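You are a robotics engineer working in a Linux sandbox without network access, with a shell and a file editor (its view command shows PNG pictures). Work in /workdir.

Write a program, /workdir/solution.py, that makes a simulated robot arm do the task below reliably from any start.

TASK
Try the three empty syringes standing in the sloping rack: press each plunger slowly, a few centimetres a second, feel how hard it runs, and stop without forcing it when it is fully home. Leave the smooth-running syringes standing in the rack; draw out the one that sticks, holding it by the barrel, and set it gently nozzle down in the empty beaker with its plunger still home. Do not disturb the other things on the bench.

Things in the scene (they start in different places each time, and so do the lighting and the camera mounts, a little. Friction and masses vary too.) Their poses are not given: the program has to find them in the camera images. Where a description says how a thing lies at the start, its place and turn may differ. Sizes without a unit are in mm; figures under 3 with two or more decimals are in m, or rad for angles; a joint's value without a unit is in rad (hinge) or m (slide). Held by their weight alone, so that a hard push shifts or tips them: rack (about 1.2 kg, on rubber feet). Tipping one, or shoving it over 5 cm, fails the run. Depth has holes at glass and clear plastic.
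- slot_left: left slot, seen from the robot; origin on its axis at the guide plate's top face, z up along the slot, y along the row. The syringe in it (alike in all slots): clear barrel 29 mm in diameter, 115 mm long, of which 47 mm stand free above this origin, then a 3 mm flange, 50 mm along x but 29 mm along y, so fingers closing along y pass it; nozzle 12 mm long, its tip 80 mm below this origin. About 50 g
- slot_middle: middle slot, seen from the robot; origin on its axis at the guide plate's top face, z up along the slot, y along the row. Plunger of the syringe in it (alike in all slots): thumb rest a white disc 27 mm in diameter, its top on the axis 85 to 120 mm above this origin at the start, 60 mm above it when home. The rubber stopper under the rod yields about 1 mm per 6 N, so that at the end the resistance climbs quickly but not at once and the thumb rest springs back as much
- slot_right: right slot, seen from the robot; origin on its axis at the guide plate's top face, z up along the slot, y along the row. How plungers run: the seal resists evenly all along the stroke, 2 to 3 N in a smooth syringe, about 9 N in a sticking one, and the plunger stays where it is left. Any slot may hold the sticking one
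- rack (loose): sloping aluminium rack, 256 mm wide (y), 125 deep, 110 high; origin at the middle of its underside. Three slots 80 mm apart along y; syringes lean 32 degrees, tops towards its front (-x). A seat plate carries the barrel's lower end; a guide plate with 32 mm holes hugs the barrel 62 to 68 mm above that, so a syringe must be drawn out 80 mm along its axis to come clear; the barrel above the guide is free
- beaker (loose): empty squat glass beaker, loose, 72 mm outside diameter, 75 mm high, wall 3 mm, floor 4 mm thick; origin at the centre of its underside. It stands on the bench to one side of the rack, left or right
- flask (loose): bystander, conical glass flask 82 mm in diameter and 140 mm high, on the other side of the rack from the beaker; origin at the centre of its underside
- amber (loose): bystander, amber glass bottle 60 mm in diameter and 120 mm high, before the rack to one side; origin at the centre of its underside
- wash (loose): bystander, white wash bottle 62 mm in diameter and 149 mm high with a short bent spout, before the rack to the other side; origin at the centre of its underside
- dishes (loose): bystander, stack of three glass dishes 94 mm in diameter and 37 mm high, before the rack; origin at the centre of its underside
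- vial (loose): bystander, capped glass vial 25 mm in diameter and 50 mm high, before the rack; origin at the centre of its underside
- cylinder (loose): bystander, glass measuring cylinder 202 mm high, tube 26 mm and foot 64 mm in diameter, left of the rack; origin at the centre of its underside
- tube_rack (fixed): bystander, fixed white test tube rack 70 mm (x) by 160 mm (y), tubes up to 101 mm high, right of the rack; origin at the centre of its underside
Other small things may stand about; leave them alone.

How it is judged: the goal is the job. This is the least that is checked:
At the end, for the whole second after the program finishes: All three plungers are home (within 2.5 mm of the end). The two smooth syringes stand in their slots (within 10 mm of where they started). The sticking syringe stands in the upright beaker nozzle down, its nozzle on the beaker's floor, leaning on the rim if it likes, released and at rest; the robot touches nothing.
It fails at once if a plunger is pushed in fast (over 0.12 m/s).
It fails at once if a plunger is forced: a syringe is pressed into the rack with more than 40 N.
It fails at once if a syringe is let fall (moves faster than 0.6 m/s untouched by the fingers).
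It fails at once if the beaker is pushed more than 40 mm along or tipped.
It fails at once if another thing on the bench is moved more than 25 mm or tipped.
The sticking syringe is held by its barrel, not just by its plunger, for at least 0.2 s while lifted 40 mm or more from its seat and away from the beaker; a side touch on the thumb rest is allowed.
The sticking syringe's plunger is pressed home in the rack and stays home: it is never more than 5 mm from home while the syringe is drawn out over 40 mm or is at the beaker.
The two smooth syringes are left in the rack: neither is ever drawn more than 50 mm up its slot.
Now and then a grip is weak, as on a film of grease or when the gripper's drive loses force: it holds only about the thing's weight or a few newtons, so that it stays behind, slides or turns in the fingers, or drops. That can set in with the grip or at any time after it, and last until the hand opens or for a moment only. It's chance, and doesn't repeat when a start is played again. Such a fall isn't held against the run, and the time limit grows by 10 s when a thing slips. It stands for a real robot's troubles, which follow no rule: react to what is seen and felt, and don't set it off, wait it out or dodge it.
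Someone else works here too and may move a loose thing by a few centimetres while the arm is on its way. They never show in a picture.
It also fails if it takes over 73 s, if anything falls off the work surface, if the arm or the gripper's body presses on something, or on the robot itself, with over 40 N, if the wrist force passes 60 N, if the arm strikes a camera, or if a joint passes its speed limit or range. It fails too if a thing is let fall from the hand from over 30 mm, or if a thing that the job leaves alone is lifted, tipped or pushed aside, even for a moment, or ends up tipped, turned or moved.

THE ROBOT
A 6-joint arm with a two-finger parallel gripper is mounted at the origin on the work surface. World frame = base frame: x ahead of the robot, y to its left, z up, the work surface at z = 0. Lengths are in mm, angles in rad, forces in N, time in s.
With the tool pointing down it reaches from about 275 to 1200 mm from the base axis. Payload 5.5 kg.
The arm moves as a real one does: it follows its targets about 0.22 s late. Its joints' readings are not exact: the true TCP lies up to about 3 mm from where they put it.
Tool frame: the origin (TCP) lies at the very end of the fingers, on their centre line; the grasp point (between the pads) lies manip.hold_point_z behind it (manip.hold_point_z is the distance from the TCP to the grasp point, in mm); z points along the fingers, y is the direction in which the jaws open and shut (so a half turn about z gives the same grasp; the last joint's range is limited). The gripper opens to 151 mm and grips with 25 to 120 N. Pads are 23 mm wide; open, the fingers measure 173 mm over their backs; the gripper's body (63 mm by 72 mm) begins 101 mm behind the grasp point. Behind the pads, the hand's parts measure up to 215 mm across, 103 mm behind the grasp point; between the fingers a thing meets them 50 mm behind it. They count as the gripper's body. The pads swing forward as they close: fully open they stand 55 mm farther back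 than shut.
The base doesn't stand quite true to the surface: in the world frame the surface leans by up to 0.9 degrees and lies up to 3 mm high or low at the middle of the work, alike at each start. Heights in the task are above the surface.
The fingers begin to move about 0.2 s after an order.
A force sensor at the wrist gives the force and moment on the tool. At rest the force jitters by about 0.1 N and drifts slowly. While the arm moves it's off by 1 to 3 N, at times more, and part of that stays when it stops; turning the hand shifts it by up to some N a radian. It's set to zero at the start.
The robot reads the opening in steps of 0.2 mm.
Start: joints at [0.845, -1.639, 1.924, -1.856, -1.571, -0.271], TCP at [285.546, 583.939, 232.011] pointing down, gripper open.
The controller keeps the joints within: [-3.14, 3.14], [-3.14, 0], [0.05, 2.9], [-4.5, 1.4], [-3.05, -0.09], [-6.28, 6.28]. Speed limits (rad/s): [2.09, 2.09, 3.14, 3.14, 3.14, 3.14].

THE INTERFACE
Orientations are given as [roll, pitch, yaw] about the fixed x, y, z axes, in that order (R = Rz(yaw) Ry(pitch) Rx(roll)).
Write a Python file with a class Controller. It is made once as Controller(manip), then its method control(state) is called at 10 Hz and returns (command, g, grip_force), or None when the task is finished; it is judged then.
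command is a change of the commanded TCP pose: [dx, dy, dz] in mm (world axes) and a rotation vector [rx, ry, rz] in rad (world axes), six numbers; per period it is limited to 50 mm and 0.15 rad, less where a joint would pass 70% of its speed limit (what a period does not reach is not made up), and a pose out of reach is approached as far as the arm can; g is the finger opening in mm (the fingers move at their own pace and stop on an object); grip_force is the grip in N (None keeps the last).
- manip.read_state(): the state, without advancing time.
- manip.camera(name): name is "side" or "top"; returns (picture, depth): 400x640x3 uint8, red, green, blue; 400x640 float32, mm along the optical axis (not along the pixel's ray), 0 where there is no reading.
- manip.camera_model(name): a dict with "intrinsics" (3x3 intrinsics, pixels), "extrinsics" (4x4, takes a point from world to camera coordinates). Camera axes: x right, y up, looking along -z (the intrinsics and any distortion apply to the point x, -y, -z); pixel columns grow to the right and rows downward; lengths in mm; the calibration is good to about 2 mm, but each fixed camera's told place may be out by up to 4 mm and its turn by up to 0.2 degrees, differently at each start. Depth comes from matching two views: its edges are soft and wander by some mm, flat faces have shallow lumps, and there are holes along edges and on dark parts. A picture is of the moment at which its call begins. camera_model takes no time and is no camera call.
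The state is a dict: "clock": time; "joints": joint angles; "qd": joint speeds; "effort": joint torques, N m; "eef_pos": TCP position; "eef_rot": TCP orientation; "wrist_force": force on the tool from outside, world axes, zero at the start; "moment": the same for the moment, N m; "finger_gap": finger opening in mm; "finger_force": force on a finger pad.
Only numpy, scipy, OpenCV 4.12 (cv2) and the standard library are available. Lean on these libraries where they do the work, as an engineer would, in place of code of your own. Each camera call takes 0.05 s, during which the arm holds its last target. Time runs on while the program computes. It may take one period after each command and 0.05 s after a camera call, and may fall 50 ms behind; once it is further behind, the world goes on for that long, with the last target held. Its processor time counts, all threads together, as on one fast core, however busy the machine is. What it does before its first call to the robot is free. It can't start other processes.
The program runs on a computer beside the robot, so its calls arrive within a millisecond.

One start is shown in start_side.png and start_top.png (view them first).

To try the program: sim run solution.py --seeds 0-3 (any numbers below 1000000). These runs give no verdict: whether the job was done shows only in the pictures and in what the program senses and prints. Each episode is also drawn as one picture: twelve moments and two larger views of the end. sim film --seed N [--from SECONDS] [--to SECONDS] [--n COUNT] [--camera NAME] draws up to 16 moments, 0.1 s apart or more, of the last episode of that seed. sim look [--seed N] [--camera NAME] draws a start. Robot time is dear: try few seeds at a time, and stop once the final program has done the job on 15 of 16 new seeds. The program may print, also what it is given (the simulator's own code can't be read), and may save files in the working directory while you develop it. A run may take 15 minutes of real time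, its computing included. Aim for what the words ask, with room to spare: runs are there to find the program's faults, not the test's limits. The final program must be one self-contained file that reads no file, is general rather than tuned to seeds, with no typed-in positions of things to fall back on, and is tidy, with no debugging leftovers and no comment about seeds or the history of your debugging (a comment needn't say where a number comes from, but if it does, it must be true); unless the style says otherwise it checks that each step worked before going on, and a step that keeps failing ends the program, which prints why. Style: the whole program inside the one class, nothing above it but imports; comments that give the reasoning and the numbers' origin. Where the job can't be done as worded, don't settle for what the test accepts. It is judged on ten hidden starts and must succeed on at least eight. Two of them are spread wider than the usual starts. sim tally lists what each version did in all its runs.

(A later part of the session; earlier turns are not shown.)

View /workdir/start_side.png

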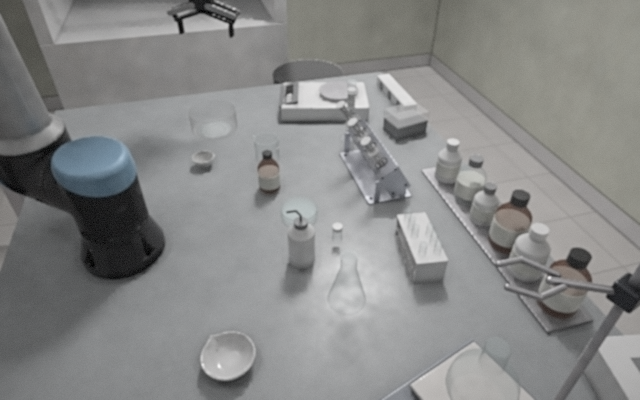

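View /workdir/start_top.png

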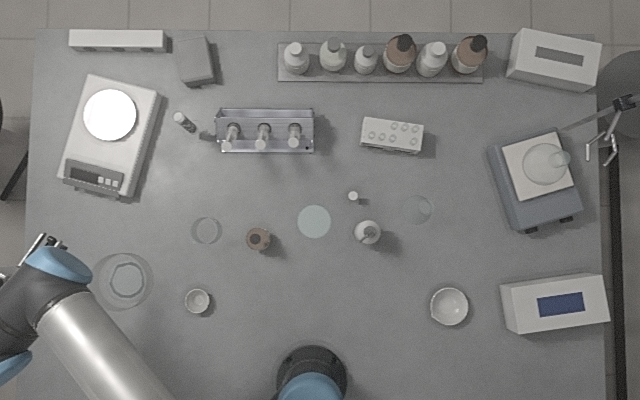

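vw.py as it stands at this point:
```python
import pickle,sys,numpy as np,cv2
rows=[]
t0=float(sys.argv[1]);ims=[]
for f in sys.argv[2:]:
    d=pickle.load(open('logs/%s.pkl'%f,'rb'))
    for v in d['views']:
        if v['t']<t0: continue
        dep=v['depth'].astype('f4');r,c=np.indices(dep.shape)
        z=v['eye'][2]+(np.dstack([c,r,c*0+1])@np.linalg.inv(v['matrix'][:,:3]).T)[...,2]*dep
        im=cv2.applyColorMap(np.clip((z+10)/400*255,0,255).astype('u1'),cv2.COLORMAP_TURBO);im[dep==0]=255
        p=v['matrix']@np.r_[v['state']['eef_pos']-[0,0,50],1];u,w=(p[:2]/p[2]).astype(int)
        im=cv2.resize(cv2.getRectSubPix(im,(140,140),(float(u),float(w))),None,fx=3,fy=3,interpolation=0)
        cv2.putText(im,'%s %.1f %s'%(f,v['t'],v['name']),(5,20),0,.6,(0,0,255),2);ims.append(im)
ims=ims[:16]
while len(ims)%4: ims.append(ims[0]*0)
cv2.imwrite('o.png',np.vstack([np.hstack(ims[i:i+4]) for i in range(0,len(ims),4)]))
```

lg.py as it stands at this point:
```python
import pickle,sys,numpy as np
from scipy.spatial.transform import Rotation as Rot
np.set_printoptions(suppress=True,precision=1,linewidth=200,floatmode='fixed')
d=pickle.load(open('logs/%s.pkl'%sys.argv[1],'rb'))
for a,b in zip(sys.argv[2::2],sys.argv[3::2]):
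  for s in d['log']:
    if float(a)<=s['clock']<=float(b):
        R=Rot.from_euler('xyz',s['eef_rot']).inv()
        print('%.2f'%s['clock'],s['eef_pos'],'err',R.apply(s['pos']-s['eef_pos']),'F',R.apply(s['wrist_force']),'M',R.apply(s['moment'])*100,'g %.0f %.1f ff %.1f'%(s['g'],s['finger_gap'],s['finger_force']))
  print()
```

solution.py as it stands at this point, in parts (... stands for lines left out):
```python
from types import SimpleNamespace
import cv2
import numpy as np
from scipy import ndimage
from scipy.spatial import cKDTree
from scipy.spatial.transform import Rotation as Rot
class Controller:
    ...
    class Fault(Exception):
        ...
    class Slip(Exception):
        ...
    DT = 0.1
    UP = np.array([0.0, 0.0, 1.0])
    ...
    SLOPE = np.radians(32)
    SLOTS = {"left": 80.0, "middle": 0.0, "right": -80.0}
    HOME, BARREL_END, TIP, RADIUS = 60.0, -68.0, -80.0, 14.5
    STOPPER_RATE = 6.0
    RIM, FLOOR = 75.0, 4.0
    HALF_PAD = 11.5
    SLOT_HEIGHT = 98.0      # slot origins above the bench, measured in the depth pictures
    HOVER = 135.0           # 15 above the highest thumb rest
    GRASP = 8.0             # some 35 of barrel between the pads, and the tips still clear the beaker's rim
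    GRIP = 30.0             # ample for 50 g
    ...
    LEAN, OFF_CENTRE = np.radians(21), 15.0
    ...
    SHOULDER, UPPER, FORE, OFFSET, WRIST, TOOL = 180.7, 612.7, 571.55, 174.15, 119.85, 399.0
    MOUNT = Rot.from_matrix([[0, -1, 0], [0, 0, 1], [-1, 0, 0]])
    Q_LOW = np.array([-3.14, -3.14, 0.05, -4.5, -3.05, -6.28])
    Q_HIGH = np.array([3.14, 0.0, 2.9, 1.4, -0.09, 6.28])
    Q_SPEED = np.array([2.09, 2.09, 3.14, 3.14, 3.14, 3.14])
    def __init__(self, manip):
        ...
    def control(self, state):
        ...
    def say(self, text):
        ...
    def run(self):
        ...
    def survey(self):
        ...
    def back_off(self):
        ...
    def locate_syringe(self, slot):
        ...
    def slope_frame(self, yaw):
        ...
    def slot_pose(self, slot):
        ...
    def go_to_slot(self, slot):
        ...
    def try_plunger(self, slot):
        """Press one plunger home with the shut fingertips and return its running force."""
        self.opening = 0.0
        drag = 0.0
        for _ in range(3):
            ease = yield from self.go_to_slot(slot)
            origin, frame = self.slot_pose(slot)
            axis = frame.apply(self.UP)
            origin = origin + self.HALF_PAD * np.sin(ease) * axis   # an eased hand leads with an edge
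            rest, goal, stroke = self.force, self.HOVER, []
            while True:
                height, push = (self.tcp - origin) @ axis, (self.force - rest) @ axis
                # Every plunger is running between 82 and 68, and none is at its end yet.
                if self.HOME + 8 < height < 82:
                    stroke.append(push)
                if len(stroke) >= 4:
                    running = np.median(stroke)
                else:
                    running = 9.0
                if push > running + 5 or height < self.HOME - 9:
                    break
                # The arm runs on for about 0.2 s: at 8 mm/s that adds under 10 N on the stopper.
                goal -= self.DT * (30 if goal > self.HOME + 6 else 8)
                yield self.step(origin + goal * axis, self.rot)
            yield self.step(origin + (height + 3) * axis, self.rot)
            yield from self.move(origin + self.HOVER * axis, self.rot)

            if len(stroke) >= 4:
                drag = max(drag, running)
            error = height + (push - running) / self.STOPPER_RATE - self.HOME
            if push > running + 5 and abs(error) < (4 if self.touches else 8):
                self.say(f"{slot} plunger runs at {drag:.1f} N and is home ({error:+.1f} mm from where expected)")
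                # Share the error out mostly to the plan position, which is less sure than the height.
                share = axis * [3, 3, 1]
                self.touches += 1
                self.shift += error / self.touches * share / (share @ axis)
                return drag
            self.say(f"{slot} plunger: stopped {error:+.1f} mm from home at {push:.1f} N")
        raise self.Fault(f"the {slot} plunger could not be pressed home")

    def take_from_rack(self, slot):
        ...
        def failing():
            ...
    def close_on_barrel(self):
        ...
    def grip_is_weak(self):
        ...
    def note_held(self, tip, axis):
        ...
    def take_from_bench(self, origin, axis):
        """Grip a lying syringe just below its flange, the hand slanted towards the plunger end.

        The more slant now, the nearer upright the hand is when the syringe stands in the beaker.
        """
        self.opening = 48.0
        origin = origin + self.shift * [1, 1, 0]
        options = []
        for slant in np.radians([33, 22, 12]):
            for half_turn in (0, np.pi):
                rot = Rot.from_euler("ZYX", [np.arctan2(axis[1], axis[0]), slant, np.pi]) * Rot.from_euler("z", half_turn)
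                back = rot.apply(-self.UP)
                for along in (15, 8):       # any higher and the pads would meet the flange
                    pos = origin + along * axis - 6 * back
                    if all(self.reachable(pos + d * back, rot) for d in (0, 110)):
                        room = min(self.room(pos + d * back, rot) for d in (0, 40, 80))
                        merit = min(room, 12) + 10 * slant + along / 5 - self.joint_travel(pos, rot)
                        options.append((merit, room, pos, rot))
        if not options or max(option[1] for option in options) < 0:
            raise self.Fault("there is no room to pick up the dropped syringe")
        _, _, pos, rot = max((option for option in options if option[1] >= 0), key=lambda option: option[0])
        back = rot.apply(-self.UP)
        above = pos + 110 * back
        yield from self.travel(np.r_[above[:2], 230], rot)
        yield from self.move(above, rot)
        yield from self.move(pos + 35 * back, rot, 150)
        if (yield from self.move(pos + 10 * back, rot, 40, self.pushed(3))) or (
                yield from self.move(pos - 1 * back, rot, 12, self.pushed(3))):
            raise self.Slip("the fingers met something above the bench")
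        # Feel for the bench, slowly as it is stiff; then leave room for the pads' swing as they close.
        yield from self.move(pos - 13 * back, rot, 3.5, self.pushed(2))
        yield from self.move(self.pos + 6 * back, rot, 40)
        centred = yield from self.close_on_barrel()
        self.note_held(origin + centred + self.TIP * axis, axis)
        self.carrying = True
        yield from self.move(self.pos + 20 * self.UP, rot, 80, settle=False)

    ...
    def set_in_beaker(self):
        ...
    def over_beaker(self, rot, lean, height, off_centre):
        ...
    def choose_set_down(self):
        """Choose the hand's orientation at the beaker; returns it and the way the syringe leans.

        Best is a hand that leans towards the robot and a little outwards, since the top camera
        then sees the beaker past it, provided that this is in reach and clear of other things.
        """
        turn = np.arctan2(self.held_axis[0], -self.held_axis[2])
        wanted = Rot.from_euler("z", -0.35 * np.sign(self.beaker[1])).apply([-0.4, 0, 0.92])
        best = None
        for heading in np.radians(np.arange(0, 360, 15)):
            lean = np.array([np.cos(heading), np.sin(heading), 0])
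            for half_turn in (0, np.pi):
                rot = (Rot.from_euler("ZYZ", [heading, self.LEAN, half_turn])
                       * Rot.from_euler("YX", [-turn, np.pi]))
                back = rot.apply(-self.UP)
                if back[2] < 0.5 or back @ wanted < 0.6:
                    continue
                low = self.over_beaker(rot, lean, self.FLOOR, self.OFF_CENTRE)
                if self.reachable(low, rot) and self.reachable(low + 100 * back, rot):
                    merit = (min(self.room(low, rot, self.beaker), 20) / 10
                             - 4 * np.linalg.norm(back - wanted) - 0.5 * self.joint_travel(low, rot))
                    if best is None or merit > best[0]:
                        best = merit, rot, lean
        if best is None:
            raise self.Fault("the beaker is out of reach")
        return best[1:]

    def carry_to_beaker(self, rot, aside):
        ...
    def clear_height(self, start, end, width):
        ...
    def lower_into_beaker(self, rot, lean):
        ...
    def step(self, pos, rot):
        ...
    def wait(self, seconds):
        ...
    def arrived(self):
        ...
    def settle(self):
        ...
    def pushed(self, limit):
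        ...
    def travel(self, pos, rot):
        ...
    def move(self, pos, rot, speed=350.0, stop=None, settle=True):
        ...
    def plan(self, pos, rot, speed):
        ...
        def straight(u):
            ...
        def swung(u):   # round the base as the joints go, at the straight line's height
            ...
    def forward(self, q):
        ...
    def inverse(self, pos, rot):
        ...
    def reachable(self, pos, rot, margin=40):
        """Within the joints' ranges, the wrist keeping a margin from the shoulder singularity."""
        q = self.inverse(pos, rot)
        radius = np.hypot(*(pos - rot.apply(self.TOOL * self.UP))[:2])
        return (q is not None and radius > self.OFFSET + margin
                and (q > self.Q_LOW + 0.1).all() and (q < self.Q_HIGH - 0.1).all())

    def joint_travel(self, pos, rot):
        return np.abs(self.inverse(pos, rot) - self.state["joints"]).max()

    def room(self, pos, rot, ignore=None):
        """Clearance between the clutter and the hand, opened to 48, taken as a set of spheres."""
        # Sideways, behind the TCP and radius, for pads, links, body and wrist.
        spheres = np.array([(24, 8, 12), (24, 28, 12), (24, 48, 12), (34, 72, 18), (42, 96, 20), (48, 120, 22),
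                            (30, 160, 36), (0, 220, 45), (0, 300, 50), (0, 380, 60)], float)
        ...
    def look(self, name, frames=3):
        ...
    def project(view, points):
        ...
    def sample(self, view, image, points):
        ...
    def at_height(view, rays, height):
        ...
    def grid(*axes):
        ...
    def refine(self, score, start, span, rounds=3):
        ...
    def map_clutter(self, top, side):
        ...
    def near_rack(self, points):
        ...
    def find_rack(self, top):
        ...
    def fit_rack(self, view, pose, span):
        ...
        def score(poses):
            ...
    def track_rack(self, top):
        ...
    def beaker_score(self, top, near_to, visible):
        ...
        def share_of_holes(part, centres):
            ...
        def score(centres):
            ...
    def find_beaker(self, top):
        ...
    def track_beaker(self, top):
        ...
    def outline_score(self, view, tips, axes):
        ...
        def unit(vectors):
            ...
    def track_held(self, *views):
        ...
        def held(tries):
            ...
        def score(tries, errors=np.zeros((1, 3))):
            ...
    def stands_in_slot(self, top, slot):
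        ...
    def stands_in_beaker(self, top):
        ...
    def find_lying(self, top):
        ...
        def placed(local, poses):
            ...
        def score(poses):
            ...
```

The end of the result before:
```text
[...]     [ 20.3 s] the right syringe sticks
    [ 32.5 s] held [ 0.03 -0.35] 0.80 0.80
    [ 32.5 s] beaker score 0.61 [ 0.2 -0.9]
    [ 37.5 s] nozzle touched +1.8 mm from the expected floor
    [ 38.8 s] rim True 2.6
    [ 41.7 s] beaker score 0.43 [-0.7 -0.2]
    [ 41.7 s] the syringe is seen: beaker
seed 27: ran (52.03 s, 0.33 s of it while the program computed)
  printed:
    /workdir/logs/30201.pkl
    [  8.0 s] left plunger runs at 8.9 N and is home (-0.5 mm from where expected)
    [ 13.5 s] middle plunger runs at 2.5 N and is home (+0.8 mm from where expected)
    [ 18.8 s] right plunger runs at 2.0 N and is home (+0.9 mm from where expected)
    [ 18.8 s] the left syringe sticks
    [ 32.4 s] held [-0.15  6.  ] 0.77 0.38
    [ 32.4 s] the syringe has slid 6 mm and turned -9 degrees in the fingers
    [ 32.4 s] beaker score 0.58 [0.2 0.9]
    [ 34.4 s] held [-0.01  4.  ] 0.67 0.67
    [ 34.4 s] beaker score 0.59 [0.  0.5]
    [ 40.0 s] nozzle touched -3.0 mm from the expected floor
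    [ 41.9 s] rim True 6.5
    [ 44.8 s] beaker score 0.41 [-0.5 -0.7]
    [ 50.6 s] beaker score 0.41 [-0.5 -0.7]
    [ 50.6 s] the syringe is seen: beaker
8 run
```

```bash
cd /workdir; cat > ev.py <<'E'
import pickle,sys,numpy as np
for f in sys.argv[1:]:
    d=pickle.load(open('logs/%s.pkl'%f,'rb'));L=[l for l in d['log'] if l['g']==0 and l['clock']>22 and l['finger_gap']<31]
    print(f,'weak at',[(round(l['clock'],1),round(l['finger_force'])) for l in L if l['finger_force']<20][:30],'gaps',sorted({round(l['finger_gap'],1) for l in L}))
E
python3 ev.py 33213 6926 93684 40213 14604 34146 39873 30201; python3 vw.py 30 6926 30201; python3 lg.py 30201 25.5 32.5 | awk 'NR%2==0'
```

View /workdir/o.png

```text
33213 weak at [(26.3, 2), (26.4, 19)] gaps [27.6, 28.2, 29.2]
6926 weak at [(25.0, 2), (25.1, 7)] gaps [27.6, 27.8, 28.8, 30.1]
93684 weak at [(25.8, 1), (25.9, 19)] gaps [27.6, 28.2, 29.2]
40213 weak at [(25.1, 2), (25.2, 19)] gaps [27.6, 28.2, 29.2]
14604 weak at [(26.5, 1)] gaps [27.6, 28.0, 29.0]
34146 weak at [(26.4, 1), (26.5, 19)] gaps [27.6, 28.2, 29.2]
39873 weak at [(25.6, 0), (25.7, 6)] gaps [27.6, 27.8, 28.6, 30.0]
30201 weak at [(25.8, 2), (25.9, 19)] gaps [27.6, 28.2, 29.2]
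25.67 [655.9  38.0 105.0] err [-0.1  0.1  0.0] F [-0.2 -0.2 -0.8] M [  18.1 -166.0    1.8] g 26 30.5 ff 0.2
25.87 [656.0  38.1 105.1] err [-0.2  0.2 -0.6] F [-0.3 -0.7 -2.7] M [  44.1 -175.7    0.6] g 0 28.2 ff 19.4
26.07 [655.7  38.2 105.4] err [-0.1  0.1 -0.2] F [ 0.4 -1.0  0.5] M [  55.1 -147.3    2.2] g 0 27.6 ff 29.9
26.27 [655.7  38.2 105.6] err [-0.1  0.1 -4.4] F [ 0.3 -0.9  0.5] M [  55.1 -147.6    0.8] g 0 27.6 ff 29.9
26.47 [654.7  38.7 107.1] err [ -0.0   0.1 -20.0] F [ 0.5 -1.6  1.2] M [  67.4 -135.3    2.3] g 0 27.6 ff 29.9
26.67 [649.4  41.4 116.8] err [ -0.1   0.1 -26.1] F [ 0.4 -0.8  0.2] M [  50.7 -141.8    2.2] g 0 27.6 ff 29.9
26.87 [641.8  45.4 130.6] err [ -0.2   0.1 -27.3] F [0.4 0.0 0.8] M [  29.1 -146.1    1.1] g 0 27.6 ff 29.9
27.07 [633.8  49.7 145.3] err [ -0.2   0.1 -27.5] F [ 0.5 -0.3 -0.0] M [  22.3 -142.5    0.4] g 0 27.6 ff 29.9
27.27 [625.6  54.0 160.1] err [ -0.2   0.1 -27.6] F [0.8 0.1 0.6] M [  23.3 -140.6    1.3] g 0 27.6 ff 29.9
27.47 [617.2  58.3 174.8] err [ -0.1   0.1 -27.7] F [-0.7  0.2  0.3] M [  -0.9 -181.0    1.2] g 0 27.6 ff 30.0
27.67 [609.0  62.6 189.6] err [ -0.0   0.1 -27.7] F [-0.4 -0.1  0.3] M [   1.0 -180.0   -0.5] g 0 27.6 ff 30.0
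27.87 [600.8  66.9 204.5] err [ -0.0   0.1 -23.3] F [ 0.6 -0.4  0.4] M [  -0.7 -182.6    1.3] g 0 27.6 ff 30.0
28.13 [592.0  71.4 220.6] err [  8.7   0.1 -18.6] F [-0.8  0.2  0.1] M [   1.2 -184.7    0.5] g 0 27.6 ff 30.0
28.33 [590.1  72.3 231.6] err [ 16.5   0.0 -27.2] F [-0.6  0.2  0.8] M [   0.2 -186.3    1.3] g 0 27.6 ff 30.0
28.53 [590.0  72.5 251.0] err [ 15.3   0.1 -24.9] F [-0.3  0.3  0.6] M [  -0.2 -181.4    0.4] g 0 27.6 ff 30.0
28.73 [589.9  72.3 270.6] err [ 3.8 16.5 -9.3] F [-0.5  0.3 -0.0] M [   7.6 -175.1    1.1] g 0 27.6 ff 30.0
28.93 [585.3  65.3 278.4] err [ 0.3 41.3 -4.1] F [-0.9 -0.5  0.1] M [   8.3 -179.8    0.2] g 0 27.6 ff 30.0
29.13 [572.3  44.4 280.4] err [ 6.2 49.6 -2.8] F [-1.5  0.1  0.4] M [ -21.9 -170.5    0.8] g 0 27.6 ff 30.0
29.33 [555.4  17.6 281.2] err [15.3 49.3 -2.2] F [-1.4 -0.1  0.4] M [ -51.0 -152.4    2.0] g 0 27.6 ff 30.0
29.53 [537.7 -10.3 281.8] err [24.4 45.7 -2.0] F [-0.7 -0.1  0.9] M [ -72.1 -130.2    0.5] g 0 27.6 ff 29.9
29.73 [519.7 -38.4 282.4] err [32.7 40.1 -2.2] F [-0.5  0.3  0.3] M [ -88.3 -106.1    0.7] g 0 27.6 ff 29.9
29.93 [501.7 -66.4 282.9] err [39.8 33.0 -2.8] F [-1.2  0.1  1.7] M [-100.7  -73.8   -0.6] g 0 27.6 ff 29.9
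30.13 [483.7 -94.4 283.4] err [45.4 24.7 -3.8] F [0.4 1.1 1.0] M [-105.4  -44.3    0.2] g 0 27.6 ff 29.9
30.33 [ 465.8 -122.3  283.9] err [49.2 15.4 -5.0] F [-0.0  0.8 -0.3] M [-105.6  -13.0    2.9] g 0 27.6 ff 29.9
30.53 [ 447.8 -150.2  284.5] err [51.2  5.7 -6.6] F [ 0.2 -0.1  0.9] M [-97.9  16.8   1.7] g 0 27.6 ff 29.9
30.73 [ 430.0 -178.1  285.1] err [51.3 -4.2 -8.3] F [-0.7  0.8  0.4] M [-85.6  46.5   1.1] g 0 27.6 ff 29.9
30.93 [ 412.2 -206.0  285.7] err [ 49.3 -13.9 -10.2] F [ 0.8  0.8 -0.2] M [-68.0  72.5   0.1] g 0 27.6 ff 29.9
31.13 [ 394.4 -234.0  286.4] err [ 40.7 -20.5 -10.9] F [-0.0  1.0  0.7] M [-44.8  94.8   2.1] g 0 27.6 ff 29.9
31.33 [ 377.8 -259.9  287.1] err [ 18.5 -12.1  -0.9] F [ 0.6 -0.3  0.6] M [-10.6 123.8   0.8] g 0 27.6 ff 29.9
31.53 [ 368.7 -274.1  285.3] err [14.1 -2.5 26.8] F [ 0.7  0.5 -1.2] M [  2.6 122.8  -0.5] g 0 27.6 ff 29.9
31.73 [ 366.4 -277.5  269.2] err [15.2 -0.1 38.0] F [ 0.7  0.6 -0.8] M [ -3.2 118.5  -0.7] g 0 27.6 ff 29.9
31.93 [ 366.0 -278.0  242.9] err [ 7.3  0.1 18.7] F [0.8 0.3 0.9] M [ -2.0 126.5   0.0] g 0 27.6 ff 29.9
32.13 [ 365.9 -277.8  227.3] err [ 1.6 -0.1  4.2] F [0.4 0.5 0.8] M [ -2.5 126.2   1.4] g 0 27.6 ff 29.9
32.33 [ 365.9 -277.9  223.6] err [ 0.3 -0.1  0.7] F [0.8 0.4 0.5] M [ -2.1 121.3   1.0] g 0 27.6 ff 29.9
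```

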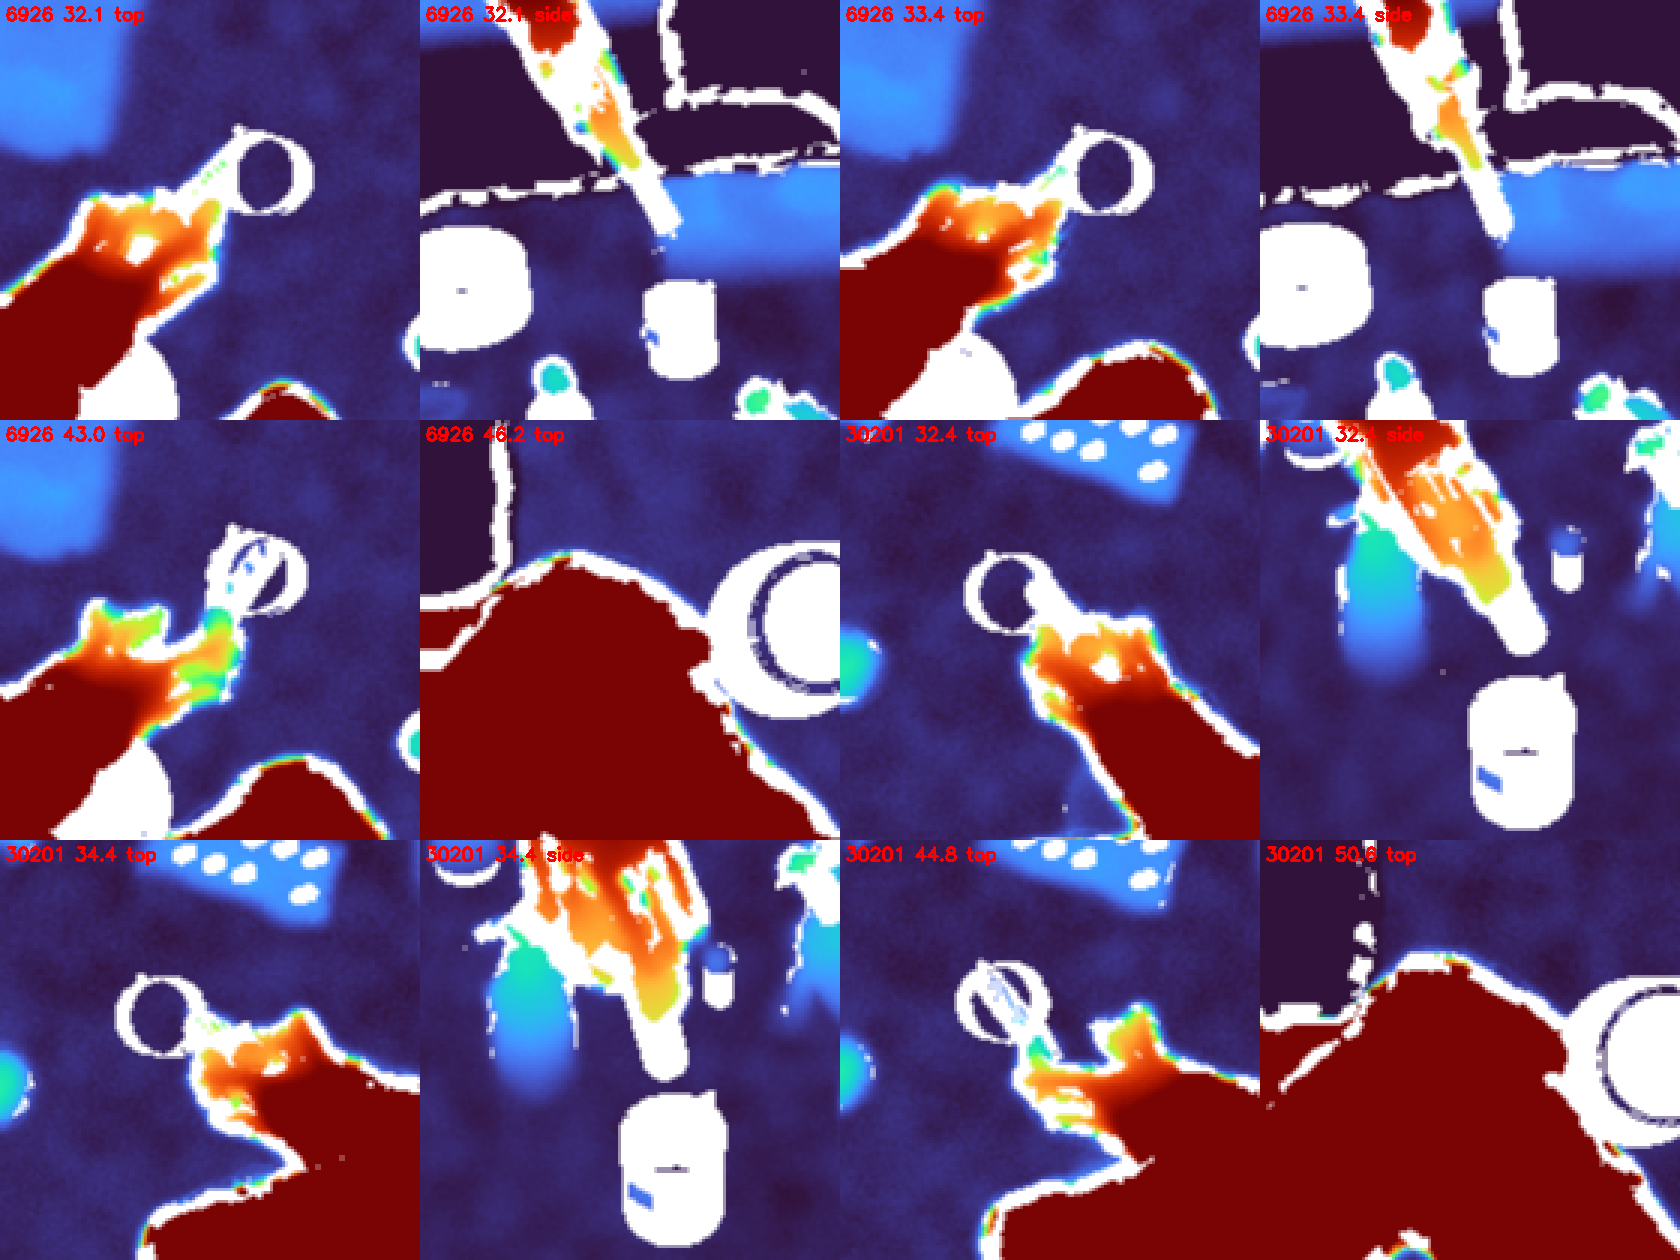

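```bash
cd /workdir; python3 - <<'E'
s=open('solution.py').read()
def rep(a,b):
    global s
    assert s.count(a)==1,a
    s=s.replace(a,b)
rep("0.5 * self.joint_travel(low, rot)","self.turn_to(rot)")
rep("self.joint_travel(pos, rot)","self.turn_to(rot)")
rep('''    def joint_travel(self, pos, rot):
        return np.abs(self.inverse(pos, rot) - self.state["joints"]).max()
''','''    def turn_to(self, rot):
        return (rot * self.rot.inv()).magnitude()
''')
rep("height + (push - running) / self.STOPPER_RATE","height + push / self.STOPPER_RATE")
open('solution.py','w').write(s)
E
cat > df.py <<'E'
import pickle,sys,numpy as np,cv2
ims=[]
for f in sys.argv[1:]:
    d=pickle.load(open('logs/%s.pkl'%f,'rb'));v=[x for x in d['views'] if x['name']=='top'];a=v[0]['depth'].astype('f4');b=v[-1]['depth'].astype('f4')
    g=lambda x:np.where(x==0,255,np.clip((np.median(a)-x)*1.5,0,200)).astype('u1')
    ims.append(np.dstack([g(a),g(b),g(b)])[40:330,90:550])
while len(ims)%4: ims.append(ims[0]*0)
cv2.imwrite('o.png',np.vstack([np.hstack(ims[i:i+4]) for i in range(0,len(ims),4)]))
E
python3 df.py 33213 6926 93684 40213 14604 34146 39873 30201 15845 20060 33007 18606 12712 16580; sim tally | tail -4
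```

View /workdir/o.png

```text
version 7, d2.py: 1 runs, on seeds 6; peak wrist force 18 N, highest fall 0 mm, largest shift of a thing to be left alone 0 mm
version 8, d3.py: 2 runs, on seeds 7-8; peak wrist force 42 N, highest fall 157 mm, largest shift of a thing to be left alone 8 mm
version 9, dev.py: 8 runs, on seeds 20-27; peak wrist force 19 N, highest fall 0 mm, largest shift of a thing to be left alone 1 mm
The program as it stands hasn't run.
```

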